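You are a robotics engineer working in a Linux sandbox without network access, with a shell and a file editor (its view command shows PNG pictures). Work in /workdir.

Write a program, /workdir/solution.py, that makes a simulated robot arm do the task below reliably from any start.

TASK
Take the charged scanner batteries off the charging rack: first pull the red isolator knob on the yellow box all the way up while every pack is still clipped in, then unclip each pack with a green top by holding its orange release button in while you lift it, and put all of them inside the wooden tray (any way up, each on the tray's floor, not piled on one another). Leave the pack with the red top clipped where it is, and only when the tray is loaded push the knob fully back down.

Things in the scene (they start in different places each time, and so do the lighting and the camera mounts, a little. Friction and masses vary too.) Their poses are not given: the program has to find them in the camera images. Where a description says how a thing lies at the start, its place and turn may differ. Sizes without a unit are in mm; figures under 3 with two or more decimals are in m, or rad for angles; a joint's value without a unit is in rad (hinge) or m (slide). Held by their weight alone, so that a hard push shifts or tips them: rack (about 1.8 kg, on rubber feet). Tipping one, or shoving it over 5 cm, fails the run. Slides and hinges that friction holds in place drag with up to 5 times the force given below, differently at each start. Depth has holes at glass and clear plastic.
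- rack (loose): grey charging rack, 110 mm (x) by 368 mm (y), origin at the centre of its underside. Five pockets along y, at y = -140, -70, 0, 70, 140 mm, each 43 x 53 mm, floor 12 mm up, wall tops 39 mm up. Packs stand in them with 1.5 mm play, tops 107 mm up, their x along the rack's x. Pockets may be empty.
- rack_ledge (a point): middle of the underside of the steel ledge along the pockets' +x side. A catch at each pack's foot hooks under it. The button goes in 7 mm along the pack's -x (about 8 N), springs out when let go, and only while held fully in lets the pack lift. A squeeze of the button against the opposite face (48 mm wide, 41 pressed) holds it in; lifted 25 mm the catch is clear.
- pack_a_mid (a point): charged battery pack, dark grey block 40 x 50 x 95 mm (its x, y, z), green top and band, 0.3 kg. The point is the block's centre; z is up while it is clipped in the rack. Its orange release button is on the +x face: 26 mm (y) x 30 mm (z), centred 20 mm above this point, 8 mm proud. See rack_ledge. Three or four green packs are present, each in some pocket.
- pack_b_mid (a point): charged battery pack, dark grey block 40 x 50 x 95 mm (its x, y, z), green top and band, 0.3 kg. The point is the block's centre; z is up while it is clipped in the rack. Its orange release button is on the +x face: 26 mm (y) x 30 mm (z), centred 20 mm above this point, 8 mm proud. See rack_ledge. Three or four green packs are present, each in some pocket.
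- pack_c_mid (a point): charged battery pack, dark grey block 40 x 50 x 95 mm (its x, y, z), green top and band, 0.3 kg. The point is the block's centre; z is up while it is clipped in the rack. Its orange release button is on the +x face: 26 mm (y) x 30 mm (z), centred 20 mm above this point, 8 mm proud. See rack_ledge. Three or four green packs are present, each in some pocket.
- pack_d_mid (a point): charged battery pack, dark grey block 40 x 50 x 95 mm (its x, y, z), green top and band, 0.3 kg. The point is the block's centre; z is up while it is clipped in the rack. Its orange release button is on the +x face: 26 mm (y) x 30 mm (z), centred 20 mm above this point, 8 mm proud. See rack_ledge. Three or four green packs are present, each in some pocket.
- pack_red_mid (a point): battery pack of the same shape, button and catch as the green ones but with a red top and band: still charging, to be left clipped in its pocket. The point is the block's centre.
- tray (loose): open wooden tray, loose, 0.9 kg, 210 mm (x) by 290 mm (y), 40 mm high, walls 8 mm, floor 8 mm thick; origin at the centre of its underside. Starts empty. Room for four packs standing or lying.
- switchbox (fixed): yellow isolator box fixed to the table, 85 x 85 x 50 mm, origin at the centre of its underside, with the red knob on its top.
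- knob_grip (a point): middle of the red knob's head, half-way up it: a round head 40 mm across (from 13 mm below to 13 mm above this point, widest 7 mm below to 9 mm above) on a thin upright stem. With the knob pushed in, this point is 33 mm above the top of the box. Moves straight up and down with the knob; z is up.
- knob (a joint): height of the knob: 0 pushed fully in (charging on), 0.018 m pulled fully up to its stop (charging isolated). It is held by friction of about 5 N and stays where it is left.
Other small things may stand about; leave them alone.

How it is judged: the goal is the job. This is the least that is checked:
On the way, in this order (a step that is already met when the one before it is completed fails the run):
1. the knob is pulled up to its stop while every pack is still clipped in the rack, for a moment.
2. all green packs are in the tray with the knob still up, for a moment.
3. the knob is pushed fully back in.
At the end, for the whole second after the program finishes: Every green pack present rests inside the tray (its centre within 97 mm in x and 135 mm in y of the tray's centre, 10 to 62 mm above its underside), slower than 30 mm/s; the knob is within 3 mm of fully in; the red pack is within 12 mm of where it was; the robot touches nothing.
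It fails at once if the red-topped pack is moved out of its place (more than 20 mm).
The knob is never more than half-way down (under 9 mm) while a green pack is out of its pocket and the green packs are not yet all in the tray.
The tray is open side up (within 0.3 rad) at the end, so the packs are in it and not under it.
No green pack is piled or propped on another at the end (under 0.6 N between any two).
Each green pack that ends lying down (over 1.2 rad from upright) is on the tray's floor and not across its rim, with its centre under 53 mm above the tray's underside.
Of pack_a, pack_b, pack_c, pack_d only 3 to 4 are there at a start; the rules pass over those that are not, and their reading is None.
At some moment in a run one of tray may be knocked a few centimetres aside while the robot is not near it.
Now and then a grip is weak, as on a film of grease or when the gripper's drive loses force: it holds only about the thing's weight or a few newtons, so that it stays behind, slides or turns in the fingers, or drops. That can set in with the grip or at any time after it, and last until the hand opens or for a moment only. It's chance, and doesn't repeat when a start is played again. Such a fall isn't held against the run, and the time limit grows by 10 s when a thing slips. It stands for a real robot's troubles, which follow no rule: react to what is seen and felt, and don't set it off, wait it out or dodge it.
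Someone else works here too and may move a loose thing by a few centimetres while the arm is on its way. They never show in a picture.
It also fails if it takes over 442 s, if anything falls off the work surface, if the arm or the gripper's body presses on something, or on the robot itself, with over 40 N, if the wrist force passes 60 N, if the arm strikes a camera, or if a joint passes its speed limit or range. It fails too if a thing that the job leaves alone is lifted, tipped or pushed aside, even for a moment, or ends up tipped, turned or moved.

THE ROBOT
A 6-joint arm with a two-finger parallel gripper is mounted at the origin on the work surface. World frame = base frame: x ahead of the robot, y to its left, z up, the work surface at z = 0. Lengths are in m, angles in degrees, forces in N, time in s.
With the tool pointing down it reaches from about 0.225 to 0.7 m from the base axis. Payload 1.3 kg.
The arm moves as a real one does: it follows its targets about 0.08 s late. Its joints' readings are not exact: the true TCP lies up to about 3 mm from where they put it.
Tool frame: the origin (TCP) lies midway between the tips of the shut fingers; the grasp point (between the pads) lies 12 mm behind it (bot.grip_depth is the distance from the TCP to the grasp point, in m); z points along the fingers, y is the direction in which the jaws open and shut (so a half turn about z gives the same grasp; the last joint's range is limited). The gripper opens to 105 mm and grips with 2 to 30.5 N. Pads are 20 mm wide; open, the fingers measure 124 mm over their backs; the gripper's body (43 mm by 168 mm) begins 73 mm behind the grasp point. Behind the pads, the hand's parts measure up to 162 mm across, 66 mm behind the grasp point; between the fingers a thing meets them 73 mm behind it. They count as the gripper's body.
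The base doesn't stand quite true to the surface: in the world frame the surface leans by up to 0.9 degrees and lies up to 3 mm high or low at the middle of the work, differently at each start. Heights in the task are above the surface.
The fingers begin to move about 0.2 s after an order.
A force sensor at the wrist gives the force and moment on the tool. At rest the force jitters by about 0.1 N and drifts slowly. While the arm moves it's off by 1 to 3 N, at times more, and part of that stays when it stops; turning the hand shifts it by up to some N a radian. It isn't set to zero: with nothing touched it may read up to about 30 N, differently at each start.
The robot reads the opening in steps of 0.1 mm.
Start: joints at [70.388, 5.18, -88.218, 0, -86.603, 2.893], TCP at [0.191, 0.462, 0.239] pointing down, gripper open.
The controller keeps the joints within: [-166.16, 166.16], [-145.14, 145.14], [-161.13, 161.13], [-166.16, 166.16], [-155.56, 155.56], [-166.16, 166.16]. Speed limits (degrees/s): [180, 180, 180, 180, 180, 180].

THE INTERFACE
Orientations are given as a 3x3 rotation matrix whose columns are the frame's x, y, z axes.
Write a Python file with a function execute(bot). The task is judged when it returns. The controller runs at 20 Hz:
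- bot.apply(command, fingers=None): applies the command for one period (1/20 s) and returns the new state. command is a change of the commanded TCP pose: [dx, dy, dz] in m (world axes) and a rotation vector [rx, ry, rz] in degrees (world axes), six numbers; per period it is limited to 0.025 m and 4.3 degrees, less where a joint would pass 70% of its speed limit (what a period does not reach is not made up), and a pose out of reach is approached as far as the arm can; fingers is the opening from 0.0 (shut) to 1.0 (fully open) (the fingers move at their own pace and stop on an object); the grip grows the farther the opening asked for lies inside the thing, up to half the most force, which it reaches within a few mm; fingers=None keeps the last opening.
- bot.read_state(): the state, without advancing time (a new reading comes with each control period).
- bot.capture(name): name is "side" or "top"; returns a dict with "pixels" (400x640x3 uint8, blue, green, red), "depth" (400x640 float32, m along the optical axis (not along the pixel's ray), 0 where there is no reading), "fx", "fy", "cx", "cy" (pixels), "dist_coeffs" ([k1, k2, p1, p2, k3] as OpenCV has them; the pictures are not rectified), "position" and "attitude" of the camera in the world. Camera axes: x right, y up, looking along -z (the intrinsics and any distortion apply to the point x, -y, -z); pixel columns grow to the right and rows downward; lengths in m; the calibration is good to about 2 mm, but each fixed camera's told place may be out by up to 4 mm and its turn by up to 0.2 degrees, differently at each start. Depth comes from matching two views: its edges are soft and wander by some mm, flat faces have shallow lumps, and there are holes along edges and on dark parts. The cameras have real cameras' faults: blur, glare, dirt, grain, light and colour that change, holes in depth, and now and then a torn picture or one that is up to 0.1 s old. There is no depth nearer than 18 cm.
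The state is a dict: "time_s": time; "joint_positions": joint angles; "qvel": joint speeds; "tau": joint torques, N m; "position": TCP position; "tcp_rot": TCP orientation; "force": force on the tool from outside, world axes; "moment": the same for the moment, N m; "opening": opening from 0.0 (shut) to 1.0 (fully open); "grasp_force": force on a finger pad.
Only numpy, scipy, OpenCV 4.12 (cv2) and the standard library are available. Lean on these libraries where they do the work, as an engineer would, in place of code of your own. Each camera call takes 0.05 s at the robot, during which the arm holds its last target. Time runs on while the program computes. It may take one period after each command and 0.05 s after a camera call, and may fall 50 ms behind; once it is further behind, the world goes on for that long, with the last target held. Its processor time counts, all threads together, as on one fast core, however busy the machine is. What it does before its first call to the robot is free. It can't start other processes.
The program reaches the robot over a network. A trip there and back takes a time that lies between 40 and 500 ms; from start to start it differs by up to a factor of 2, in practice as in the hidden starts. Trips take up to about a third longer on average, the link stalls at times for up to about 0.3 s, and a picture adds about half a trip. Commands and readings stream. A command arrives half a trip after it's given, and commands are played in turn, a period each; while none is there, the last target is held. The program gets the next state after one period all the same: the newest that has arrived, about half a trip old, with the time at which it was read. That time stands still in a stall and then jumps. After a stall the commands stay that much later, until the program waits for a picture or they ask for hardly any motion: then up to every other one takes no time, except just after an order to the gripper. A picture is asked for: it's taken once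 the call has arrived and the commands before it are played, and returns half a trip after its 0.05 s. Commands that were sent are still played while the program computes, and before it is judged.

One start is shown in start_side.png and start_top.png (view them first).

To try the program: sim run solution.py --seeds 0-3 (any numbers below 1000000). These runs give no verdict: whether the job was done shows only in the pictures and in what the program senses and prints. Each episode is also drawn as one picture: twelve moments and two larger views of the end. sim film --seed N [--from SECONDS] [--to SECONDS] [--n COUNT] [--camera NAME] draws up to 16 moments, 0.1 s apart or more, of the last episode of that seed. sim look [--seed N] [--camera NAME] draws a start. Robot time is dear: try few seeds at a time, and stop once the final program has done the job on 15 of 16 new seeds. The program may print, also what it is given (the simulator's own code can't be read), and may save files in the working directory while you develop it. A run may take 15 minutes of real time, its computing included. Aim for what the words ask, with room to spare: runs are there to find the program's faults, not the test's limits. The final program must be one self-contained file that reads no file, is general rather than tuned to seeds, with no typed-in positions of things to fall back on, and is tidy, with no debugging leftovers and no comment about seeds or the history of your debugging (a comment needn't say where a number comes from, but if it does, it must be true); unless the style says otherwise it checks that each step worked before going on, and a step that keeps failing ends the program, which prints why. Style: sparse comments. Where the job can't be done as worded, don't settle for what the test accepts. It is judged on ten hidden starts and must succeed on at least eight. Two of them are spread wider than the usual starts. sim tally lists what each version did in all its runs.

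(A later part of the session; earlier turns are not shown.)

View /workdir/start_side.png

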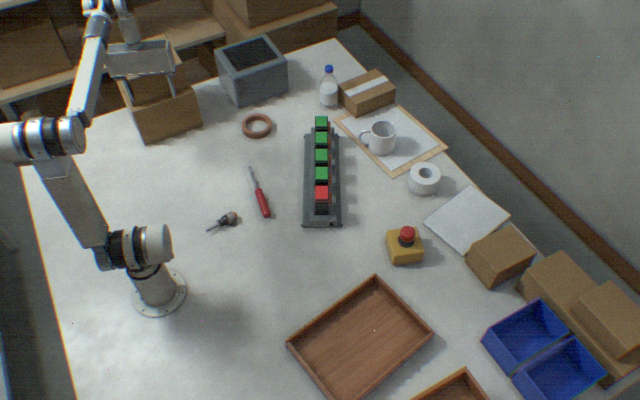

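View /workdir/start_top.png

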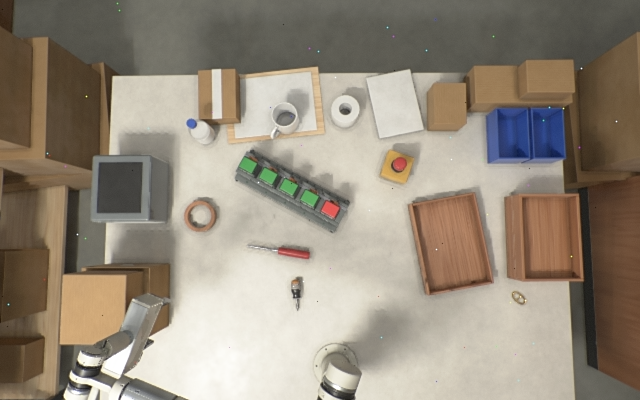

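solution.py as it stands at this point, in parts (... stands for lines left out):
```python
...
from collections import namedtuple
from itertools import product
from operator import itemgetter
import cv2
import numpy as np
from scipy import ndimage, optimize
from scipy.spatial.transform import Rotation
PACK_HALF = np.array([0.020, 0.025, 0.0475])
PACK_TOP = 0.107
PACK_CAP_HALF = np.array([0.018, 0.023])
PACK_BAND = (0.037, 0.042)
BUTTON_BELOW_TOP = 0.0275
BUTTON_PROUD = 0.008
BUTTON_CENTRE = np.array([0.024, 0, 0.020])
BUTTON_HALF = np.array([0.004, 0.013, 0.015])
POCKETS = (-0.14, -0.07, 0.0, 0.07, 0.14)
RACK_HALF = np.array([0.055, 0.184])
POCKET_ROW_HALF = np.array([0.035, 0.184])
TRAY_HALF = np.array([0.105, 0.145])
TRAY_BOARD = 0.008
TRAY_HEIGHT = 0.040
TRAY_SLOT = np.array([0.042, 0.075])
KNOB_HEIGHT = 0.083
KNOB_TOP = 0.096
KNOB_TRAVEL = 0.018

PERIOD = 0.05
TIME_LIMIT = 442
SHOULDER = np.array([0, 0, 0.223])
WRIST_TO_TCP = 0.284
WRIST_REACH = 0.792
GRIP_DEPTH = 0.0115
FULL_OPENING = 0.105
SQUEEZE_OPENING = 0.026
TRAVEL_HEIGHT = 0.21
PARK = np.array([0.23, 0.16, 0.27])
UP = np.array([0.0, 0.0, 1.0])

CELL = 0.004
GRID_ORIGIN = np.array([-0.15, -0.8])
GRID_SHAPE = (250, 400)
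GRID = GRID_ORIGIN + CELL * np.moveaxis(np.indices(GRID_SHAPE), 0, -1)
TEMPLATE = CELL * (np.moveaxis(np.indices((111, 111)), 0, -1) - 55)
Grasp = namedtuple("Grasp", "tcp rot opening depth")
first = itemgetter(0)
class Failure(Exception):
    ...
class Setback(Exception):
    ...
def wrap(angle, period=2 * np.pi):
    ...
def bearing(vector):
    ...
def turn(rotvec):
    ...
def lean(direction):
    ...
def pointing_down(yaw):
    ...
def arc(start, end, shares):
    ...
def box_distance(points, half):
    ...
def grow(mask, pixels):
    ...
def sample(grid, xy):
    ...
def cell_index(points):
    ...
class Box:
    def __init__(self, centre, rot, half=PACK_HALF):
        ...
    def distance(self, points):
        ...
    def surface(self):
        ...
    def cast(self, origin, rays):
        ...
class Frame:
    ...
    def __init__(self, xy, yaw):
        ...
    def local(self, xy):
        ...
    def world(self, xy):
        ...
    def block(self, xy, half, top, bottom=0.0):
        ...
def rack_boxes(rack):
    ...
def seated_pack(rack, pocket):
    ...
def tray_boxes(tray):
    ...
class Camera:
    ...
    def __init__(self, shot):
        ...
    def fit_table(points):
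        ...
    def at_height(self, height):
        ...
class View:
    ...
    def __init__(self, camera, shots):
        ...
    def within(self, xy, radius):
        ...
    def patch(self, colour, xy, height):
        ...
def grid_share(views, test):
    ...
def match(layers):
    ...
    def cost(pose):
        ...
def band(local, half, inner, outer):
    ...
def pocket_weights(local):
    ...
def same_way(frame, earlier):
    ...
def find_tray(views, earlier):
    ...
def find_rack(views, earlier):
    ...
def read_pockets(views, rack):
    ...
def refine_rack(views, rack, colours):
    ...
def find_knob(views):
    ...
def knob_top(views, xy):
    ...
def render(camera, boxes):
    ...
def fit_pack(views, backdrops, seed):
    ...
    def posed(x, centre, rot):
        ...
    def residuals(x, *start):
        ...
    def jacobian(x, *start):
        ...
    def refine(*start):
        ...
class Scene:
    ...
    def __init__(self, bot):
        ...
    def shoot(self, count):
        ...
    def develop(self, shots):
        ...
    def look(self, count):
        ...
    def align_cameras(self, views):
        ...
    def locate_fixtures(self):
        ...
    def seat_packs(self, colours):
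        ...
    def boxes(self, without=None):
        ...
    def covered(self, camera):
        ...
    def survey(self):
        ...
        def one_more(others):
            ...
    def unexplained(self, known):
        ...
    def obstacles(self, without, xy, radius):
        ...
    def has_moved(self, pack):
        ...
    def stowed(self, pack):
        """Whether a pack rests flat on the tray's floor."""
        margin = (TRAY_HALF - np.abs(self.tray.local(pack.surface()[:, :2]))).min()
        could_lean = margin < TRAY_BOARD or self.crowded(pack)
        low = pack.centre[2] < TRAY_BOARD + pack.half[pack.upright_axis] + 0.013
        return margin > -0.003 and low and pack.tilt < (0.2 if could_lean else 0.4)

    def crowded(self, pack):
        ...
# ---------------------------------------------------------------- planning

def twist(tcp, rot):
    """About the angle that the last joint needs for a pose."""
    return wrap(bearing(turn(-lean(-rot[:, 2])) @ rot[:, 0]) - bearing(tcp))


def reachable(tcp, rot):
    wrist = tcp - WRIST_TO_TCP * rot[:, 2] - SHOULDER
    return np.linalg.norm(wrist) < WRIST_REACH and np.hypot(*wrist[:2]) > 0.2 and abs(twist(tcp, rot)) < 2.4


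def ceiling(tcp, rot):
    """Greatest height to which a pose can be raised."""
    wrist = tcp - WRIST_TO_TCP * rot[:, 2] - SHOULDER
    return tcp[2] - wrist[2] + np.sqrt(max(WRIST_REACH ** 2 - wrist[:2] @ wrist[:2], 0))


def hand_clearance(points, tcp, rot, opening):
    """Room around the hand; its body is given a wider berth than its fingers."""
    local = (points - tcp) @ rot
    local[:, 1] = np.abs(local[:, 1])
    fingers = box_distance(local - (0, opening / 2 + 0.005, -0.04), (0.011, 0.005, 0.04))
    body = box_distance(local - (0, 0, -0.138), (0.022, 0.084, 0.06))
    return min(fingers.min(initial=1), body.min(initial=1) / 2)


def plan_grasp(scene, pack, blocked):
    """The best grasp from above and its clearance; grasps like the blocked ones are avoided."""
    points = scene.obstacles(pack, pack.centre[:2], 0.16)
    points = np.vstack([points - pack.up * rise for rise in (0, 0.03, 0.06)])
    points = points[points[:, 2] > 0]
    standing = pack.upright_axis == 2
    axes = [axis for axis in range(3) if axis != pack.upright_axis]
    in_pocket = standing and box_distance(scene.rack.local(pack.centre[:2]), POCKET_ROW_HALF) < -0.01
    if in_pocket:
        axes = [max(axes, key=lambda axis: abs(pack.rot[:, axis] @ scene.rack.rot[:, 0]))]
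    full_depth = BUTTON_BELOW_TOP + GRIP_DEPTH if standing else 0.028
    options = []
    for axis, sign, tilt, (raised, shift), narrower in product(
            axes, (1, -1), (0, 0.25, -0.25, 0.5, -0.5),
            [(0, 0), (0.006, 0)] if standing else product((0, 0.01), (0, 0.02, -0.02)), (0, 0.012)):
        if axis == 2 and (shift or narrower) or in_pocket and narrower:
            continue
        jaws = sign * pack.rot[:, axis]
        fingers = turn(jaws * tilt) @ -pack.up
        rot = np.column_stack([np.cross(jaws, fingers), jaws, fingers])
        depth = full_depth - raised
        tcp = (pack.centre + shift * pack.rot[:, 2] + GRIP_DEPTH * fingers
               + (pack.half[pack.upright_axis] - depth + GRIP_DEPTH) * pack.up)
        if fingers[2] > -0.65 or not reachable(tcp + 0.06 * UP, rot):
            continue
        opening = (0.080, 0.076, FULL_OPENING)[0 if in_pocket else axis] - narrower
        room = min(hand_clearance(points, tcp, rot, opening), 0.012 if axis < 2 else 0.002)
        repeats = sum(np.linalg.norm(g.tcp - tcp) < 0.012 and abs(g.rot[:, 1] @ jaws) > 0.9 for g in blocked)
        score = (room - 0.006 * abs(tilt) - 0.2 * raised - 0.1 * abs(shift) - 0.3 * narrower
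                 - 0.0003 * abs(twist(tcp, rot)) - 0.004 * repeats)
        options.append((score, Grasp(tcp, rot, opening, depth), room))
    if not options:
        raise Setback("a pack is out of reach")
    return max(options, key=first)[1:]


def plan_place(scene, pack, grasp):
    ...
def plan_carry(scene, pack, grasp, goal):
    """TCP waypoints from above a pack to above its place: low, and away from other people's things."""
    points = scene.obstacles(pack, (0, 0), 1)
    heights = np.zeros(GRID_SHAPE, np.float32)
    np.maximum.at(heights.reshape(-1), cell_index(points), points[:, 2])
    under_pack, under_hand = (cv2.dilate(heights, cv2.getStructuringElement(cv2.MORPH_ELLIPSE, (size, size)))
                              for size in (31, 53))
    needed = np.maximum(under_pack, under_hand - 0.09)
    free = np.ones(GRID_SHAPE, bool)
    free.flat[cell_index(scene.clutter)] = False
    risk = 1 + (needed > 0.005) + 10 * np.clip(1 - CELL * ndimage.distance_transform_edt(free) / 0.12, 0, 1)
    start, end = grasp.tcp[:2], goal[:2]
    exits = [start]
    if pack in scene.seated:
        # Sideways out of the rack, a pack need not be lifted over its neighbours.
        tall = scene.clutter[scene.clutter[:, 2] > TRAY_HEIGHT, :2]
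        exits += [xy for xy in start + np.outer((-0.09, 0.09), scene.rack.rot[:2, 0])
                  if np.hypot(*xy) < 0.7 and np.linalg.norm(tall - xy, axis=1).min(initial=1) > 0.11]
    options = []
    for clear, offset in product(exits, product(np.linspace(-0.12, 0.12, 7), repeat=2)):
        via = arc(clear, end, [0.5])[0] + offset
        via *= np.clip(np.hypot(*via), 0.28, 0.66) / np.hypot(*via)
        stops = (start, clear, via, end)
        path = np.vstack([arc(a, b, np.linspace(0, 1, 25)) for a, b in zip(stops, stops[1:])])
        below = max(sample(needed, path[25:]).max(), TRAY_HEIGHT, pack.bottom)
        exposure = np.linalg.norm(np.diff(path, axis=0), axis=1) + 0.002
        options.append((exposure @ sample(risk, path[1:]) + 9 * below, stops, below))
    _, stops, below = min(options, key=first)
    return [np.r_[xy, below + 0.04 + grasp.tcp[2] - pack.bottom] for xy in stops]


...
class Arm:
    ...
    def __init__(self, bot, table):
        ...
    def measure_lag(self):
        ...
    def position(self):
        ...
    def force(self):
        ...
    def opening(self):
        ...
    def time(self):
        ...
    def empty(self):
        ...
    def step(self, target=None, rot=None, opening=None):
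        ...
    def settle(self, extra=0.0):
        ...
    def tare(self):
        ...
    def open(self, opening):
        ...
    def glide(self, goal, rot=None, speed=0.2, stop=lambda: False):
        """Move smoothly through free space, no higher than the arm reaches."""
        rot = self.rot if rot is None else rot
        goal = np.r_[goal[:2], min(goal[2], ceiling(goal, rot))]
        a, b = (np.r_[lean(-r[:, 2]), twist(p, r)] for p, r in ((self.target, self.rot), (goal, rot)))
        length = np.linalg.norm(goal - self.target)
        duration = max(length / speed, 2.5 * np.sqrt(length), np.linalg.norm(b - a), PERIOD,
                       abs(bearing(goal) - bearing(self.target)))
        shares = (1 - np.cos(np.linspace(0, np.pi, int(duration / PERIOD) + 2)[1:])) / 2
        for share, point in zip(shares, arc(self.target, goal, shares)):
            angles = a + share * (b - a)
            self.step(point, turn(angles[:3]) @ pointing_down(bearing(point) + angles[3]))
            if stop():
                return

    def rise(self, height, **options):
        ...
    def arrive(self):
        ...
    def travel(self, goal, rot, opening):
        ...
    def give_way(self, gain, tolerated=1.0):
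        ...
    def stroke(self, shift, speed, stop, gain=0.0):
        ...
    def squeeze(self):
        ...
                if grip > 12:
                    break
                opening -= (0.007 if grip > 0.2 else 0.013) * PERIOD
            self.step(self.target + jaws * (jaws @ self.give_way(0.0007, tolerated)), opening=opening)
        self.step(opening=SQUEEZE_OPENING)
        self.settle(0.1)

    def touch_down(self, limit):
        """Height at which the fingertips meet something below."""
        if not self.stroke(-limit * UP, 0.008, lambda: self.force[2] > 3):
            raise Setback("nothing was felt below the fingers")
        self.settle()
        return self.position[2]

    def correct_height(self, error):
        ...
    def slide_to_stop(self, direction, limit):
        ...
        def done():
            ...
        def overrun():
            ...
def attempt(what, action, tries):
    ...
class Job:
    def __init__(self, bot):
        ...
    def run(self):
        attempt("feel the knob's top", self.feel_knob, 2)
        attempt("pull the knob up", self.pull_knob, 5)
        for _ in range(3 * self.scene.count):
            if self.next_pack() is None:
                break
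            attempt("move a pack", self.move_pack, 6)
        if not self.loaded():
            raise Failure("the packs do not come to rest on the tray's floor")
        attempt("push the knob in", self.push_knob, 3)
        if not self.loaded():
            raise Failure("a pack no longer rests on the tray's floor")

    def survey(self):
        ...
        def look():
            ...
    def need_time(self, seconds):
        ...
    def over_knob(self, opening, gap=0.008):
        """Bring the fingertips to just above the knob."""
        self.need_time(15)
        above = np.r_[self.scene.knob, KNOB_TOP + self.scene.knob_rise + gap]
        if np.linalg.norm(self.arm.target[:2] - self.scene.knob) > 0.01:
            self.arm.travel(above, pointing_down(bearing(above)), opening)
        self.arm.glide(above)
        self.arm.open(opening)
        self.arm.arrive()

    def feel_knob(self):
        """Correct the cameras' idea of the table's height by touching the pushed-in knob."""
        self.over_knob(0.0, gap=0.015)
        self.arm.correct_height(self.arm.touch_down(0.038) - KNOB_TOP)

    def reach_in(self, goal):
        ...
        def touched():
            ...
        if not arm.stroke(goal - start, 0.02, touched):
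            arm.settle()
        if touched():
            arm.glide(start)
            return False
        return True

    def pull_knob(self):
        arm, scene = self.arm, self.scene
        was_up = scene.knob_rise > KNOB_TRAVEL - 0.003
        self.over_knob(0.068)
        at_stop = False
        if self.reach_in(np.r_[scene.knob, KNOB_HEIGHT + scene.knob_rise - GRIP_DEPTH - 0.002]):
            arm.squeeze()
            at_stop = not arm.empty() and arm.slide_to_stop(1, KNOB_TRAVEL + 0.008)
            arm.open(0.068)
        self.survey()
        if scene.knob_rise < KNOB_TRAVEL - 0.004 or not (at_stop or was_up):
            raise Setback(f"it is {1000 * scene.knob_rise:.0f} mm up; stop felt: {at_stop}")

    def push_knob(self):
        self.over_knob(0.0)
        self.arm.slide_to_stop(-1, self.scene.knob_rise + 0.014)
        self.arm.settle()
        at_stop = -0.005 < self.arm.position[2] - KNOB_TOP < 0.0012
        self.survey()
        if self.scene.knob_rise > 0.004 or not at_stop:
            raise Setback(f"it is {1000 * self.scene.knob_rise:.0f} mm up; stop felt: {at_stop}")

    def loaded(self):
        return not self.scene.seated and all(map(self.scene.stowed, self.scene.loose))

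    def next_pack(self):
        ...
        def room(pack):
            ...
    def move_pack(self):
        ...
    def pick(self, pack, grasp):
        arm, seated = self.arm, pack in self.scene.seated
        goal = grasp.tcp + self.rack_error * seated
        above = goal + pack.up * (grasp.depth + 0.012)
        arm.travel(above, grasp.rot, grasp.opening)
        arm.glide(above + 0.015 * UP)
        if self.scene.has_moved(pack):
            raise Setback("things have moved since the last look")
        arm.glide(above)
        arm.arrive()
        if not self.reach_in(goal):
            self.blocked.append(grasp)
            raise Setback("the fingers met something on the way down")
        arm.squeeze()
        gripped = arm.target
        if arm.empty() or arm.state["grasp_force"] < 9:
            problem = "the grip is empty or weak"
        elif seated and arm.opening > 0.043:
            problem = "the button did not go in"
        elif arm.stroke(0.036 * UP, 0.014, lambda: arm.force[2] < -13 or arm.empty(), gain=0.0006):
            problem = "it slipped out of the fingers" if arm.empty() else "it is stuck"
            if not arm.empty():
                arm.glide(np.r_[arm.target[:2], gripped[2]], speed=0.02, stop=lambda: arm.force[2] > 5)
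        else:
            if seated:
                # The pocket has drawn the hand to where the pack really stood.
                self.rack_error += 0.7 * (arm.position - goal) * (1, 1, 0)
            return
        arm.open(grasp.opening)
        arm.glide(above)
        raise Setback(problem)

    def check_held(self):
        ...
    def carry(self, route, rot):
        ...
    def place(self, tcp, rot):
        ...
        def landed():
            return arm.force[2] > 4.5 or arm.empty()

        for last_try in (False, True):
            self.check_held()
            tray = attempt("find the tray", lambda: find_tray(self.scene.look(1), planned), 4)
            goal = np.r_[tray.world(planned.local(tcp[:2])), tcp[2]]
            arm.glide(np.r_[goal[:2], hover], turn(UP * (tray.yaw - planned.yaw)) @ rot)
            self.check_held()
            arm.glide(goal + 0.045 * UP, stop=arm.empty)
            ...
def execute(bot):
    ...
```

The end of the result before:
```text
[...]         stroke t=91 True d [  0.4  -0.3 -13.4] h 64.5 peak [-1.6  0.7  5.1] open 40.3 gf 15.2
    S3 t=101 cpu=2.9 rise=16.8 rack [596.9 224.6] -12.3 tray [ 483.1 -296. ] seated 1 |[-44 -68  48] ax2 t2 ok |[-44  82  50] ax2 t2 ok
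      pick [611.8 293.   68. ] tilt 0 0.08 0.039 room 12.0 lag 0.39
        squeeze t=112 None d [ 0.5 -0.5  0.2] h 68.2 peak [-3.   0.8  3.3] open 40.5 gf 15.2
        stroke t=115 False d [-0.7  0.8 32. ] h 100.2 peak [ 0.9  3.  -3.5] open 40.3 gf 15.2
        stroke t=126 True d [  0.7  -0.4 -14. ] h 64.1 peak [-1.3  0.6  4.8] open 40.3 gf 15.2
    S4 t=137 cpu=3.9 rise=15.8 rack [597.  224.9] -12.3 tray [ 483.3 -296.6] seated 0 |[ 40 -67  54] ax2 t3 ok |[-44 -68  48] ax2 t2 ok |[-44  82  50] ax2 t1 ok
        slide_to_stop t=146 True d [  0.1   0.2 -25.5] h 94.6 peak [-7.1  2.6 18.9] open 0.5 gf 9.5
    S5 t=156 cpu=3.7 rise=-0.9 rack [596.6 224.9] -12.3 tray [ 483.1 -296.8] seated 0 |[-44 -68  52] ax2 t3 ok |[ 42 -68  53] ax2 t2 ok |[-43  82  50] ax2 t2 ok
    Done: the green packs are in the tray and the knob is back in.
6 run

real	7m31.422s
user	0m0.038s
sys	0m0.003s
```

```bash
cd /workdir; python3 - <<'E'
s=open('solution.py').read()
a=s.index("    def pull_knob");b=s.index("    def push_knob")
s=s[:a]+'''    def pull_knob(self):
        """Done after one clean full stroke, or when a further pull leaves the knob up."""
        arm, scene = self.arm, self.scene
        looks_up = 2 / 3 * KNOB_TRAVEL
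        was_up = scene.knob_rise > looks_up
        self.over_knob(0.068)
        at_stop, stroke = False, 0.0
        if self.reach_in(np.r_[scene.knob, KNOB_HEIGHT + scene.knob_rise - GRIP_DEPTH - 0.002]):
            arm.squeeze()
            start = arm.position[2]
            at_stop = not arm.empty() and arm.slide_to_stop(1, KNOB_TRAVEL + 0.008)
            stroke = arm.position[2] - start
            arm.open(0.068)
        self.survey()
        clean = at_stop and abs(stroke - KNOB_TRAVEL) < 0.002
        confirmed = was_up and (at_stop or scene.knob_rise > KNOB_TRAVEL - 0.003)
        if scene.knob_rise < looks_up or not (clean or confirmed):
            raise Setback(f"it looks {1000 * scene.knob_rise:.0f} mm up after a pull of {1000 * stroke:.0f} mm; "
                          f"stop felt: {at_stop}")

'''+s[b:]
s=s.replace('''if self.scene.knob_rise > 0.004 or not at_stop:
            raise Setback(f"it is''','''if self.scene.knob_rise > KNOB_TRAVEL / 3 or not at_stop:
            raise Setback(f"it looks''')
open('solution.py','w').write(s)
E
cat > slip_tail.py <<'E'

# test harness: loosens the fingers during knob pulls and early in lifts
_sk=Arm.stroke; _st2=Arm.step
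def sk(self,shift,speed,stop,**k):
    if not hasattr(self,'rng'): self.rng=np.random.default_rng(int(abs(self.table[0])*1e5)); self.nk=0; self.np_=0
    if shift[2]>0 and speed==0.007 and self.nk<1: self.nk+=1; self.cnt=int(self.rng.uniform(30,65)); self.op=.0402; self.dur=90
    if speed==0.014 and self.np_<4: self.np_+=1; self.cnt=int(self.rng.uniform(25,62)); self.op=.0485; self.dur=int(self.rng.choice([4,30]))
    return _sk(self,shift,speed,stop,**k)
def st2(self,target=None,rot=None,opening=None):
    if opening is not None: self.cnt=None
    c=getattr(self,'cnt',None)
    if c is not None:
        self.cnt-=1
        if c==0: opening=self.op; print('  SLIP at',self.target*1e3,self.dur)
        if c==-self.dur: opening=SQUEEZE_OPENING; self.cnt=None
    _st2(self,target,rot,opening)
Arm.stroke=sk; Arm.step=st2
E
cat solution.py dbg_tail.py slip_tail.py > slip.py; sim run slip.py --seeds 9-11 | grep -v "touch_down"
```

```text
seed 9: ran (246.25 s, 22.95 s of it while the program computed)
  peaks (forces smoothed over 0.04 s; joint_speed as a share of its limit): {'wrist_N': 30.61, 'joint_speed': 0.54}; upsets: ['tray knocked at 49.2 s', 'tray was moved 22 mm at 118.0 s']
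  printed:
        stroke t=14 True d [ -0.2  -0.2 -17.1] h 95.6 peak [-1.9  0.7  3.7] open 0.5 gf 2.0
        squeeze t=22 None d [-0.5 -3.1  0. ] h 70.6 peak [-1.2 -7.8 -1.2] open 39.6 gf 15.2
      SLIP at [ 685.2 -137.8   87.1] 90
        slide_to_stop t=27 False d [ 2.7 -0.6 26. ] h 96.6 peak [ 11.1  -1.5 -12.5] open 40.2 gf 1.5
    tag 0.4205
    S1 t=35 cpu=1.5 rise=13.0 rack [525.6 201.9] 5.2 tray [ 483.5 -267.6] seated 3
    Could not pull the knob up: it looks 13 mm up after a pull of 26 mm; stop felt: False
        squeeze t=46 None d [-0.5 -3.  -0. ] h 83.6 peak [-0.6 -5.5 -1.1] open 39.6 gf 15.3
        slide_to_stop t=50 True d [-1.2  0.2  6.3] h 89.9 peak [  9.1  -1.5 -29.3] open 39.6 gf 15.3
    S2 t=59 cpu=1.3 rise=16.2 rack [525.4 201.9] 5.3 tray [ 450.5 -301.4] seated 3
      pick [538.4  62.6  68. ] tilt 0 0.08 0.039 room 12.0 lag 0.43
        squeeze t=70 None d [-0.1  0.   0.1] h 69.2 peak [-3.6 -0.3  4.7] open 40.6 gf 15.2
      SLIP at [537.8  62.5  90.6] 30
        stroke t=72 False d [-0.   0.  31.9] h 101.1 peak [-3.7 -0.6  4.6] open 48.5 gf 0.3
    S3 t=80 cpu=1.5 rise=17.3 rack [524.1 201.8] 3.6 tray [ 450.6 -301.6] seated 3
    Could not move a pack: it dropped on the way
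      pick [533.   62.1  68. ] tilt 0 0.08 0.039 room 12.0 lag 0.43
        squeeze t=92 None d [-0.3 -0.2 -0.4] h 68.7 peak [-3.1  0.2  2.6] open 42.0 gf 14.7
      SLIP at [533.1  62.6 101.9] 30
        stroke t=94 False d [ 0.6  0.1 30.8] h 99.4 peak [ 2.6  0.6 -3.7] open 42.0 gf 14.7
    S4 t=103 cpu=1.7 rise=17.2 rack [525.5 202. ] 5.6 tray [ 450.8 -301. ] seated 2 |[279 291  39] ax0 t39 STRAY
    Could not move a pack: it dropped on the way
      pick [616.6  65.4  31.1] tilt 24 0.076 0.028 room 12.0 lag 0.43
        squeeze t=113 None d [ 0.  -0.1 -0. ] h 32.4 peak [ 0.6 -0.2 -0.5] open 50.5 gf 15.0
      SLIP at [616.6  65.4  62.9] 4
        stroke t=115 False d [ 0.1  0.1 31.5] h 63.9 peak [ 0.2 -0.2 -3.9] open 50.5 gf 15.0
        stroke t=124 True d [  0.8  -0.6 -10.2] h 27.4 peak [0.9 0.3 4.6] open 50.5 gf 15.0
    S5 t=134 cpu=1.8 rise=16.7 rack [525.5 202.1] 5.4 tray [ 430.9 -312.5] seated 2 |[-29 -73  33] ax0 t11 ok
      pick [532.1 132.4  68. ] tilt 0 0.08 0.039 room 12.0 lag 0.43
        squeeze t=146 None d [-1.  -0.1  0.1] h 69.2 peak [-5.3  0.3  9.4] open 40.6 gf 15.2
        stroke t=149 False d [-1.   0.1 31.5] h 100.7 peak [-1.8  0.9  6.4] open 40.5 gf 15.2
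      SLIP at [530.3 133.2 134.6] 30
    S6 t=159 cpu=2.5 rise=16.8 rack [526.2 202.3] 5.9 tray [ 431.2 -312.3] seated 1 |[-30 -73  33] ax0 t11 ok |[ 58 426  25] ax0 t8 STRAY
    Could not move a pack: it dropped on the way
      pick [365.7 106.   19. ] tilt 8 0.076 0.028 room 12.0 lag 0.43
        squeeze t=167 None d [ 0.1 -0.  -0.1] h 20.2 peak [ 0.1 -1.1  0.4] open 51.7 gf 14.8
        stroke t=170 False d [ 0.1  0.1 30.7] h 50.9 peak [-0.6 -0.4 -4. ] open 51.7 gf 14.7
        stroke t=179 True d [ 0.6 -0.3 -9.3] h 27.4 peak [-1.   0.2  4.9] open 51.7 gf 14.7
    S7 t=189 cpu=2.5 rise=16.8 rack [526.3 202. ] 6.0 tray [ 431.2 -312.3] seated 1 |[-29 -73  34] ax0 t10 ok |[-29  79  34] ax0 t13 ok
      pick [519.1 271.6  68. ] tilt 0 0.08 0.039 room 12.0 lag 0.43
        squeeze t=200 None d [-0.1  0.2  0.1] h 69.2 peak [-3.6 -0.5  4.9] open 40.6 gf 15.2
        stroke t=202 False d [-0.4 -0.2 31.3] h 100.5 peak [-3.7 -0.4  4.8] open 40.5 gf 15.2
        stroke t=213 True d [  0.6  -0.4 -12.1] h 66.3 peak [-0.9  0.5  4.7] open 40.5 gf 15.1
    S8 t=225 cpu=3.5 rise=17.4 rack [526.6 201.8] 5.6 tray [ 430.1 -312.3] seated 0 |[-27 -73  33] ax0 t9 ok |[ 65 -68  55] ax2 t2 ok |[-28  78  34] ax0 t12 ok
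        slide_to_stop t=235 True d [ -0.2  -0.1 -26.1] h 95.6 peak [-7.4  1.1 19.5] open 0.5 gf 9.7
    S9 t=245 cpu=3.5 rise=0.4 rack [526.4 201.9] 5.5 tray [ 430.1 -312.5] seated 0 |[ 65 -69  53] ax2 t2 ok |[-28 -76  31] ax1 t8 ok |[-28  79  34] ax0 t13 ok
    Done: the green packs are in the tray and the knob is back in.
seed 10: ran (213.42 s, 13.6 s of it while the program computed)
  peaks (forces smoothed over 0.04 s; joint_speed as a share of its limit): {'wrist_N': 34.33, 'joint_speed': 0.44}; upsets: ['tray knocked at 59.0 s']
  printed:
        stroke t=16 True d [ -0.1  -0.1 -23.1] h 89.2 peak [-1.9  0.8  3.4] open 0.5 gf 1.8
        squeeze t=24 None d [-0.4 -1.7  0. ] h 70.6 peak [-1.5 -6.5 -0.7] open 39.8 gf 15.3
      SLIP at [ 628.5 -144.4   82.5] 90
        slide_to_stop t=29 False d [ 4.2 -1.1 26.4] h 97.0 peak [ 11.6  -0.9 -12.4] open 40.2 gf 0.5
    tag 0.4483
    S1 t=37 cpu=1.5 rise=7.0 rack [562.  118.2] -27.6 tray [ 410.1 -287.5] seated 3
    Could not pull the knob up: it looks 7 mm up after a pull of 26 mm; stop felt: False
        squeeze t=48 None d [-0.4 -1.7  0. ] h 77.6 peak [-1.1 -5.3 -1. ] open 39.8 gf 15.2
        slide_to_stop t=51 True d [-0.1 -0.  10.7] h 88.3 peak [  5.8  -0.3 -22.6] open 39.8 gf 15.3
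    S2 t=60 cpu=1.5 rise=17.1 rack [562.  118.2] -27.7 tray [ 409.7 -287.7] seated 3
    Could not pull the knob up: it looks 17 mm up after a pull of 11 mm; stop felt: True
        squeeze t=71 None d [-0.4 -1.8  0. ] h 87.7 peak [-0.9 -5.2 -0.4] open 39.8 gf 15.2
        slide_to_stop t=73 True d [-0.7  0.1  0.7] h 88.3 peak [ 13.   -0.2 -31. ] open 39.8 gf 15.3
    S3 t=82 cpu=1.6 rise=15.6 rack [561.8 118.2] -27.7 tray [ 442.5 -221.2] seated 3
      pick [496.7  -5.7  68. ] tilt 0 0.08 0.039 room 12.0 lag 0.52
        squeeze t=94 None d [ 0.8 -0.4  0.8] h 69.9 peak [ 4.7 -2.9  2.7] open 40.3 gf 15.3
      SLIP at [502.3  -8.1  98.4] 30
        stroke t=97 False d [ 4.6 -1.6 29.5] h 99.4 peak [ 9.8 -2.9 -4.6] open 40.3 gf 15.2
    S4 t=106 cpu=1.3 rise=16.4 rack [559.3 119. ] -30.8 tray [ 442.3 -221.5] seated 3
    Could not move a pack: it dropped on the way
      pick [487.6  -1.2  68. ] tilt 0 0.08 0.039 room 12.0 lag 0.52
        squeeze t=117 None d [-0.5 -0.4 -1. ] h 68.1 peak [-4.9  3.   5.6] open 44.9 gf 14.2
    S5 t=126 cpu=1.4 rise=16.6 rack [561.  118.5] -28.1 tray [ 441.9 -221.6] seated 3
    Could not move a pack: the button did not go in
      pick [495.   -4.9  68. ] tilt 0 0.08 0.039 room 12.0 lag 0.52
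        squeeze t=137 None d [ 0.2 -0.1  0.2] h 69.3 peak [-2.2  0.9  5.7] open 40.5 gf 15.2
      SLIP at [499.   -6.  100.5] 30
        stroke t=140 False d [ 0.1  0.1 30.3] h 99.7 peak [ 3.2 -1.8 -4.9] open 40.5 gf 15.2
    S6 t=149 cpu=1.5 rise=17.0 rack [559.3 119.1] -30.7 tray [ 442.7 -221.8] seated 3
    Could not move a pack: it dropped on the way
      pick [487.9  -1.3  68. ] tilt 0 0.08 0.039 room 12.0 lag 0.52
        squeeze t=161 None d [-0.5 -0.4 -0.9] h 68.2 peak [-4.5  3.3  5.6] open 44.8 gf 14.2
    S7 t=169 cpu=1.3 rise=16.5 rack [561.1 118.6] -28.2 tray [ 442.1 -221.3] seated 3
    Could not move a pack: the button did not go in
      pick [495.   -4.8  68. ] tilt 0 0.08 0.039 room 12.0 lag 0.52
        squeeze t=181 None d [ 0.1 -0.2  0.2] h 69.3 peak [-1.9  0.9  5.6] open 40.5 gf 15.2
      SLIP at [499.2  -5.3  98.4] 30
        stroke t=183 False d [-0.   0.3 30.6] h 99.9 peak [-1.8  0.9  5.7] open 40.5 gf 15.2
    S8 t=192 cpu=1.4 rise=15.2 rack [559.3 118.9] -30.7 tray [ 442.4 -221.5] seated 3
    Could not move a pack: it dropped on the way
      pick [488.   -1.5  68. ] tilt 0 0.08 0.039 room 12.0 lag 0.52
        squeeze t=204 None d [-0.2 -0.4 -0.7] h 68.4 peak [-4.7  2.9  5.4] open 44.2 gf 14.3
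    S9 t=212 cpu=1.1 rise=16.2 rack [561.2 118.5] -28.1 tray [ 442.7 -221. ] seated 3
    Could not move a pack: the button did not go in
    Stopped: could not move a pack in 6 tries.
seed 11: ran (253.76 s, 23.93 s of it while the program computed)
  peaks (forces smoothed over 0.04 s; joint_speed as a share of its limit): {'wrist_N': 55.86, 'joint_speed': 0.42}; upsets: ['tray knocked at 32.3 s']
  printed:
        stroke t=14 True d [ -0.2  -0.1 -18. ] h 94.8 peak [-2.4  1.   3.7] open 0.5 gf 1.9
        squeeze t=21 None d [ 0.1  0.3 -0. ] h 70.6 peak [0.5 1.9 0.2] open 39.5 gf 15.3
      SLIP at [ 683.  -176.5   83.9] 90
        slide_to_stop t=25 False d [ 4.  -0.9 26.3] h 96.9 peak [ 10.7  -2.1 -12.4] open 40.2 gf 0.0
    tag 0.3994
    S1 t=33 cpu=1.7 rise=8.6 rack [561.5 170.4] 6.4 tray [ 364.1 -381.8] seated 3
    Could not pull the knob up: it looks 9 mm up after a pull of 26 mm; stop felt: False
        squeeze t=42 None d [ 0.1  0.4 -0. ] h 79.2 peak [0.1 1.1 0.4] open 39.5 gf 15.3
        slide_to_stop t=45 True d [-0.2  0.1  9.8] h 89.0 peak [  0.4   0.3 -20.5] open 39.5 gf 15.3
    S2 t=53 cpu=1.5 rise=17.3 rack [561.6 170.4] 6.4 tray [ 350.6 -350.1] seated 3
    Could not pull the knob up: it looks 17 mm up after a pull of 10 mm; stop felt: True
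        squeeze t=62 None d [ 0.1  0.4 -0. ] h 87.9 peak [0.5 0.5 0.1] open 39.5 gf 15.3
        slide_to_stop t=69 False d [ 8.1 -1.9 39.4] h 127.3 peak [  9.4  -3.3 -28.2] open 28.3 gf 0.0
    S3 t=77 cpu=1.4 rise=18.0 rack [561.5 170.3] 6.3 tray [ 350.9 -350.2] seated 3
      pick [577.   31.2  68. ] tilt 0 0.08 0.039 room 12.0 lag 0.40
        squeeze t=89 None d [0.4 0.  0.1] h 68.3 peak [ 4.3 -0.5  1.3] open 40.5 gf 15.2
        stroke t=92 False d [ 1.3  0.2 31.8] h 100.1 peak [ 5.8  0.5 -5.4] open 40.3 gf 15.2
      SLIP at [578.6  31.4 128. ] 4
    S4 t=100 cpu=2.0 rise=17.1 rack [561.5 170.4] 6.2 tray [ 350.8 -350.1] seated 2 |[ 428 -263   39] ax0 t23 STRAY
    Could not move a pack: it dropped on the way
      pick [661.5  42.2  31.6] tilt 23 0.076 0.028 room 12.0 lag 0.40
    S5 t=111 cpu=1.9 rise=17.7 rack [697.3 141.8] 13.4 tray [ 350.8 -350. ] seated 2 |[ 441 -418   28] ax0 t2 STRAY
    Could not move a pack: things have moved since the last look
      pick [823.5  36.2  20.3] tilt 14 0.076 0.028 room 11.1 lag 0.40
        squeeze t=121 None d [ 0.1 -0.5  0.1] h 19.1 peak [ 0.9 -0.6  0.3] open 50.5 gf 15.0
      SLIP at [824.1  36.4  48.6] 4
        stroke t=124 False d [ 0.6  0.7 31.7] h 50.8 peak [ 3.5  1.4 -5.2] open 50.4 gf 15.0
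        stroke t=134 True d [ 0.6 -0.5 -9.3] h 23.8 peak [0.2 1.  4.7] open 50.4 gf 15.0
    S6 t=143 cpu=1.9 rise=16.8 rack [697.2 142. ] 13.5 tray [ 350.6 -350. ] seated 2 |[-28  76  32] ax0 t2 ok
      pick [713.5  73.9  68. ] tilt 0 0.08 0.039 room 12.0 lag 0.40
        squeeze t=156 None d [ 0.4 -0.2  0.2] h 66.9 peak [ 3.9 -0.3  1.5] open 40.5 gf 15.2
      SLIP at [716.1  74.3  95.5] 4
        stroke t=158 False d [ 1.   0.4 28.4] h 95.3 peak [ 5.2  1.4 -4.8] open 40.3 gf 15.2
        stroke t=167 True d [ 0.7 -0.6 -6.4] h 70.5 peak [-0.9  0.7  5.3] open 40.5 gf 15.2
    S7 t=177 cpu=2.7 rise=18.1 rack [696.5 142.1] 12.8 tray [ 350.7 -350. ] seated 1 |[-28  76  32] ax0 t4 ok |[-46 -71  48] ax2 t2 ok
      pick [696.5 142.1  68. ] tilt 0 0.08 0.039 room 12.0 lag 0.40
        squeeze t=189 None d [ 0.4 -0.   0.2] h 66.9 peak [4.6 0.9 1. ] open 40.5 gf 15.2
        stroke t=192 False d [ 0.8  0.2 31.6] h 98.5 peak [ 5.1  1.6 -4.6] open 40.3 gf 15.2
      SLIP at [699.2 143.  111.9] 4
    S8 t=202 cpu=3.4 rise=17.4 rack [695.6 142.5] 12.4 tray [ 350.5 -349.7] seated 0 |[ 534 -311   65] ax0 t3 STRAY |[-28  76  32] ax0 t6 ok |[-47 -69  49] ax2 t2 ok
    Could not move a pack: it dropped on the way
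      pick [724.2 143.4  57. ] tilt 3 0.076 0.028 room 9.0 lag 0.40
        squeeze t=212 None d [ 0. -0. -0.] h 55.6 peak [-0.1 -0.6  0.1] open 50.2 gf 15.1
        stroke t=214 False d [ 0.1  0.1 30.5] h 86.1 peak [ 0.5  0.9 -3.2] open 50.2 gf 15.1
        stroke t=224 True d [ 0.7 -0.6 -8.5] h 24.2 peak [ 0.4 -0.4  4.6] open 50.0 gf 15.2
    S9 t=234 cpu=3.5 rise=16.8 rack [695.7 142.5] 12.4 tray [ 351.1 -350.2] seated 0 |[-28  76  32] ax0 t4 ok |[27  2 30] ax0 t2 ok |[-46 -71  49] ax2 t3 ok
        slide_to_stop t=243 True d [ -0.   -0.1 -25.3] h 95.1 peak [-6.9  1.7 18.9] open 0.5 gf 9.5
    S10 t=252 cpu=2.9 rise=0.5 rack [695.5 142.3] 12.2 tray [ 350.9 -349.7] seated 0 |[-28  76  32] ax0 t4 ok |[-47 -70  48] ax2 t1 ok |[26  1 30] ax0 t2 ok
    Done: the green packs are in the tray and the knob is back in.
seed 9 drawn, picture: /workdir/pics/film_34_9.png
seed 10 drawn, picture: /workdir/pics/film_34_10.png
seed 11 drawn, picture: /workdir/pics/film_34_11.png
3 run
```

```bash
cd /workdir; sim film --seed 11 --from 101 --to 105 --n 8 --camera side; python3 - <<'E'
s=open('solution.py').read()
def rep(a,b):
    global s
    assert s.count(a)==1,a
    s=s.replace(a,b)
a=s.index("def reachable");b=s.index("def hand_clearance")
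s=s[:a]+'''def wrist_offset(tcp, rot):
    return tcp - WRIST_TO_TCP * rot[:, 2] - SHOULDER


def reachable(tcp, rot):
    wrist = wrist_offset(tcp, rot)
    return np.linalg.norm(wrist) < WRIST_REACH and np.hypot(*wrist[:2]) > 0.2 and abs(twist(tcp, rot)) < 2.4


def within_reach(tcp, rot):
    """The attitude, with the fingers swung outward as far as the arm needs to reach the point."""
    outward = np.cross(tcp, UP) / np.hypot(*tcp[:2])
    for angle in np.arange(0, 1, 0.02):
        swung = turn(outward * angle) @ rot
        if np.linalg.norm(wrist_offset(tcp, swung)) < WRIST_REACH:
            return swung
    raise Setback("a point is out of reach")


'''+s[b:]
rep('''        """Move smoothly through free space, no higher than the arm reaches."""
        rot = self.rot if rot is None else rot
        goal = np.r_[goal[:2], min(goal[2], ceiling(goal, rot))]
''','''        """Move smoothly through free space."""
        rot = within_reach(goal, self.rot if rot is None else rot)
''')
rep("WRIST_REACH = 0.792","WRIST_REACH = 0.788")
rep("not reachable(tcp + 0.06 * UP, rot)","not all(reachable(tcp + 0.07 * way, rot) for way in (UP, pack.up))")
rep('''        if np.linalg.norm(self.arm.target[:2] - self.scene.knob) > 0.01:
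            self.arm.travel(above, pointing_down(bearing(above)), opening)
        self.arm.glide(above)
''','''        rot = pointing_down(bearing(above))
        if np.linalg.norm(self.arm.target[:2] - self.scene.knob) > 0.01:
            self.arm.travel(above, rot, opening)
        self.arm.glide(above, rot)
''')
rep("arm.glide(above + 0.015 * UP)","arm.glide(above + 0.015 * UP, grasp.rot)")
rep('''        arm.glide(above)
        arm.arrive()''','''        arm.glide(above, grasp.rot)
        arm.arrive()''')
rep('''            arm.glide(np.r_[goal[:2], hover], turn(UP * (tray.yaw - planned.yaw)) @ rot)
            self.check_held()
            arm.glide(goal + 0.045 * UP, stop=arm.empty)''','''            attitude = turn(UP * (tray.yaw - planned.yaw)) @ rot
            arm.glide(np.r_[goal[:2], hover], attitude)
            self.check_held()
            arm.glide(goal + 0.045 * UP, attitude, stop=arm.empty)''')
rep('''    needed = np.maximum(under_pack, under_hand - 0.09)
''','''    headroom = Box(grasp.tcp + grasp.rot @ BODY_CENTRE, grasp.rot, BODY_HALF).bottom - pack.bottom
    needed = np.maximum(under_pack, under_hand - min(headroom, 0.09))
''')
rep("box_distance(local - (0, 0, -0.138), (0.022, 0.084, 0.06))","box_distance(local - BODY_CENTRE, BODY_HALF)")
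rep("GRIP_DEPTH = 0.0115\n","GRIP_DEPTH = 0.0115\nBODY_CENTRE = np.array([0, 0, -0.138])\nBODY_HALF = np.array([0.022, 0.084, 0.06])\n")
rep('''        was_up = scene.knob_rise > looks_up
''','''        before = scene.knob_rise
''')
rep("KNOB_HEIGHT + scene.knob_rise - GRIP","KNOB_HEIGHT + before - GRIP")
rep("abs(stroke - KNOB_TRAVEL)","abs(before + stroke - KNOB_TRAVEL)")
rep("confirmed = was_up and","confirmed = before > looks_up and")
rep("Done after one clean full stroke, or","Done when the stop is felt at the end of the travel, or")
rep("self.move_pack, 6)","self.move_pack, 8)")
open('solution.py','w').write(s)
E
ls -t pics | head -1 | xargs -I{} cp pics/{} m.png
cat solution.py dbg_tail.py slip_tail.py > slip.py; sim run slip.py --seeds 11 | grep -v "touch_down"
```

View /workdir/m.png

```text
picture: /workdir/pics/part_0_11.png
seed 11: ran (213.46 s, 20.45 s of it while the program computed)
  peaks (forces smoothed over 0.04 s; joint_speed as a share of its limit): {'wrist_N': 29.04, 'joint_speed': 0.43}; upsets: ['tray knocked at 32.3 s']
  printed:
        stroke t=14 True d [ -0.2  -0.1 -18. ] h 94.8 peak [-2.3  0.8  3.6] open 0.5 gf 1.8
        squeeze t=20 None d [ 0.1  0.3 -0. ] h 70.6 peak [ 0.9  1.5 -0.4] open 39.5 gf 15.3
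      SLIP at [ 683.  -176.5   83.9] 90
        slide_to_stop t=25 False d [ 4.  -0.9 26.3] h 96.9 peak [ 11.2  -2.6 -12.7] open 40.2 gf 0.0
    tag 0.3994
    S1 t=33 cpu=1.6 rise=8.7 rack [561.5 170.4] 6.4 tray [ 363.7 -382. ] seated 3
    Could not pull the knob up: it looks 9 mm up after a pull of 26 mm; stop felt: False
        squeeze t=42 None d [ 0.2  0.6 -0. ] h 79.2 peak [0.3 0.8 0.5] open 39.5 gf 15.3
        slide_to_stop t=45 True d [-0.2  0.1  9.6] h 88.8 peak [  1.7  -0.8 -22.1] open 39.5 gf 15.3
    S2 t=52 cpu=1.2 rise=17.5 rack [561.5 170.4] 6.3 tray [ 350.8 -350. ] seated 3
      pick [576.9  31.3  68. ] tilt 0 0.08 0.039 room 12.0 lag 0.38
        squeeze t=65 None d [0.3 0.1 0.1] h 68.3 peak [ 5.  -0.4  1.1] open 40.5 gf 15.2
        stroke t=67 False d [ 1.9  0.  30.1] h 98.4 peak [ 6.1  0.1 -4.6] open 40.3 gf 15.2
      SLIP at [579.   31.3 128. ] 4
    S3 t=76 cpu=2.2 rise=17.0 rack [561.5 170.3] 6.2 tray [ 350.9 -350.1] seated 2 |[ 423 -275   28] ax0 t0 STRAY
    Could not move a pack: it dropped on the way
      pick [676.4  35.6  20.3] tilt 0 0.076 0.028 room 12.0 lag 0.38
        squeeze t=86 None d [ 0. -0. -0.] h 18.6 peak [-0.4 -1.1  0.3] open 50.5 gf 15.0
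      SLIP at [676.4  35.6  48.5] 4
        stroke t=88 False d [ 0.1  0.  32. ] h 50.6 peak [ 0.1  0.3 -4.4] open 50.5 gf 15.0
        stroke t=97 True d [ 0.5 -0.6 -7.7] h 24.5 peak [0.3 0.8 4.5] open 50.5 gf 15.0
    S4 t=106 cpu=1.8 rise=18.1 rack [561.4 170.3] 6.2 tray [ 350.3 -349.8] seated 2 |[-27  78  32] ax0 t2 ok
      pick [569.  100.7  68. ] tilt 0 0.08 0.039 room 12.0 lag 0.38
        squeeze t=117 None d [ 0.4 -0.2  0.1] h 66.5 peak [4.4 0.5 1.4] open 40.5 gf 15.2
      SLIP at [571.7 101.   95.5] 4
        stroke t=120 False d [ 1.2  0.5 32.4] h 98.9 peak [ 5.2  1.2 -4.7] open 48.2 gf 1.4
        stroke t=129 True d [ 0.7 -0.6 -7.6] h 69.4 peak [-1.2  0.6  5. ] open 40.6 gf 15.2
    S5 t=139 cpu=2.8 rise=16.4 rack [561.1 170.3] 6.0 tray [ 350.9 -349.8] seated 1 |[-27  79  32] ax0 t2 ok |[-44 -69  49] ax2 t2 ok
      pick [561.1 170.3  68. ] tilt 0 0.08 0.039 room 12.0 lag 0.38
        squeeze t=150 None d [ 0.5 -0.1 -0.1] h 66.5 peak [4.  0.7 0.7] open 40.5 gf 15.2
        stroke t=153 False d [ 0.4  0.1 31. ] h 97.5 peak [ 5.3  0.5 -4.3] open 40.3 gf 15.2
      SLIP at [563.8 170.8 112.3] 4
    S6 t=162 cpu=3.5 rise=17.7 rack [561.2 170.2] 6.0 tray [ 351.  -349.8] seated 0 |[-28  79  33] ax0 t4 ok |[-44 -70  50] ax2 t2 ok |[ 522 -271   27] ax0 t6 STRAY
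    Could not move a pack: it dropped on the way
      pick [685.7 134.8  19.1] tilt 6 0.076 0.028 room 12.0 lag 0.38
        squeeze t=172 None d [0.1 0.  0. ] h 17.5 peak [1.2 0.4 0.2] open 51.2 gf 14.9
        stroke t=175 False d [-0.  -0.  32.1] h 49.5 peak [ 0.4  0.1 -3.2] open 51.2 gf 14.8
        stroke t=183 True d [ 0.5 -0.5 -7.2] h 24.8 peak [-0.5  0.1  4.6] open 51.2 gf 14.9
    S7 t=193 cpu=3.2 rise=17.2 rack [560.9 170.2] 5.7 tray [ 350.9 -350.2] seated 0 |[-27  79  33] ax0 t4 ok |[25  3 30] ax0 t10 ok |[-44 -69  49] ax2 t1 ok
        slide_to_stop t=202 True d [ -0.   -0.1 -25.3] h 95.1 peak [-6.7  2.9 19. ] open 0.5 gf 9.6
    S8 t=212 cpu=3.5 rise=0.1 rack [561.  170.3] 5.8 tray [ 350.7 -349.7] seated 0 |[-27  79  32] ax0 t3 ok |[25  2 31] ax0 t9 ok |[-44 -70  49] ax2 t2 ok
    Done: the green packs are in the tray and the knob is back in.
seed 11 drawn, picture: /workdir/pics/film_35_11.png
1 run
```

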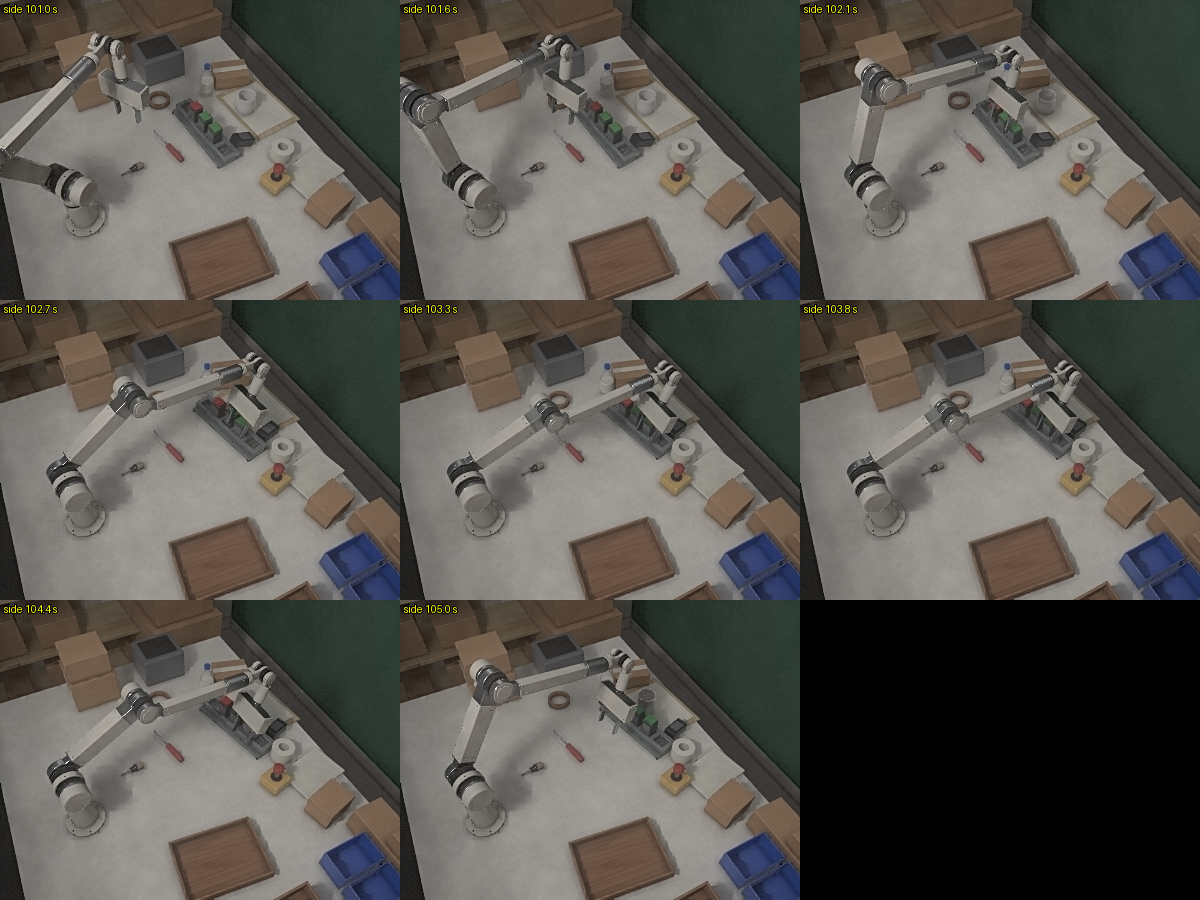

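```bash
cd /workdir; sed -i 's/(0.2 if could_lean else 0.4)/(0.26 if could_lean else 0.4)/' solution.py; cat > t3.py <<'E'
from solution import *
for tcp,tilt in(((.68,.04,.07),-.4),((.82,.03,.06),.25),((.75,.05,.12),0),((.6,.3,.07),-.5)):
    a=Arm.__new__(Arm);a.target=PARK;a.rot=pointing_down(bearing(PARK));L=[]
    def step(t=None,r=None,opening=None):
        if t is not None: a.target,a.rot=t,r;L.append((*t,np.linalg.norm(wrist_offset(t,r))))
    a.step=step;tcp=np.array(tcp);rot=turn(np.cross(tcp,UP)/np.hypot(*tcp[:2])*tilt)@pointing_down(.3)
    a.travel(tcp,rot,None);low=min(l[2] for l in L);a.glide(tcp,rot);a.travel(PARK,pointing_down(bearing(PARK)),None)
    w=np.array(L)[:,3];q=np.degrees(np.arccos(np.clip((w**2-.3287**2-.4706**2)/2/.3287/.4706,-1,1)))
    print('lowest travel',round(low,3),'max wrist',w.max().round(4),'elbow deg/s',abs(np.diff(q)).max().round(1)*20)
E
python3 t3.py; python3 -m pyflakes solution.py; awk 'length>120' solution.py; time sim run solution.py --seeds 100-107
```

```text
lowest travel 0.21 max wrist 0.7843 elbow deg/s 66.0
lowest travel 0.21 max wrist 0.7834 elbow deg/s 50.0
lowest travel 0.21 max wrist 0.7828 elbow deg/s 56.0
lowest travel 0.21 max wrist 0.784 elbow deg/s 74.0
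seed 100: ran (160.01 s, 15.42 s of it while the program computed)
  peaks (forces smoothed over 0.04 s; joint_speed as a share of its limit): {'wrist_N': 29.17, 'joint_speed': 0.36}; upsets: ['tray knocked at 20.6 s']
  printed:
    Done: the green packs are in the tray and the knob is back in.
seed 101: ran (169.87 s, 16.19 s of it while the program computed)
  peaks (forces smoothed over 0.04 s; joint_speed as a share of its limit): {'wrist_N': 30.42, 'joint_speed': 0.45}; upsets: ['tray knocked at 34.5 s']
  printed:
    Could not move a pack: things have moved since the last look
    Done: the green packs are in the tray and the knob is back in.
seed 102: ran (171.34 s, 15.53 s of it while the program computed)
  peaks (forces smoothed over 0.04 s; joint_speed as a share of its limit): {'wrist_N': 31.82, 'joint_speed': 0.45}; upsets: ['tray was moved 26 mm at 12.5 s', 'tray knocked at 65.7 s']
  printed:
    Done: the green packs are in the tray and the knob is back in.
seed 103: ran (171.38 s, 14.08 s of it while the program computed)
  peaks (forces smoothed over 0.04 s; joint_speed as a share of its limit): {'wrist_N': 30.78, 'joint_speed': 0.41}; upsets: ['tray knocked at 37.7 s', 'tray was moved 18 mm at 58.7 s']
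  printed:
    Done: the green packs are in the tray and the knob is back in.
seed 104: ran (168.3 s, 14.63 s of it while the program computed)
  peaks (forces smoothed over 0.04 s; joint_speed as a share of its limit): {'wrist_N': 29.7, 'joint_speed': 0.49}; upsets: ['tray knocked at 31.8 s']
  printed:
    Done: the green packs are in the tray and the knob is back in.
seed 105: ran (194.13 s, 18.62 s of it while the program computed)
  peaks (forces smoothed over 0.04 s; joint_speed as a share of its limit): {'wrist_N': 30.55, 'joint_speed': 0.5}; upsets: ['tray knocked at 50.6 s', 'tray was moved 29 mm at 52.7 s']
  printed:
    Done: the green packs are in the tray and the knob is back in.
seed 106: ran (153.93 s, 13.96 s of it while the program computed)
  peaks (forces smoothed over 0.04 s; joint_speed as a share of its limit): {'wrist_N': 28.31, 'joint_speed': 0.44}; upsets: ['tray knocked at 58.3 s']
  printed:
    Done: the green packs are in the tray and the knob is back in.
seed 107: ran (198.41 s, 18.12 s of it while the program computed)
  peaks (forces smoothed over 0.04 s; joint_speed as a share of its limit): {'wrist_N': 30.04, 'joint_speed': 0.34}; upsets: ['tray knocked at 20.1 s']
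  printed:
    Done: the green packs are in the tray and the knob is back in.
seed 100 drawn, picture: /workdir/pics/film_43_100.png
seed 101 drawn, picture: /workdir/pics/film_43_101.png
seed 102 drawn, picture: /workdir/pics/film_43_102.png
seed 103 drawn, picture: /workdir/pics/film_43_103.png
seed 104 drawn, picture: /workdir/pics/film_43_104.png
seed 105 drawn, picture: /workdir/pics/film_43_105.png
seed 106 drawn, picture: /workdir/pics/film_43_106.png
seed 107 drawn, picture: /workdir/pics/film_43_107.png
8 run

real	8m38.899s
user	0m0.035s
sys	0m0.001s
```

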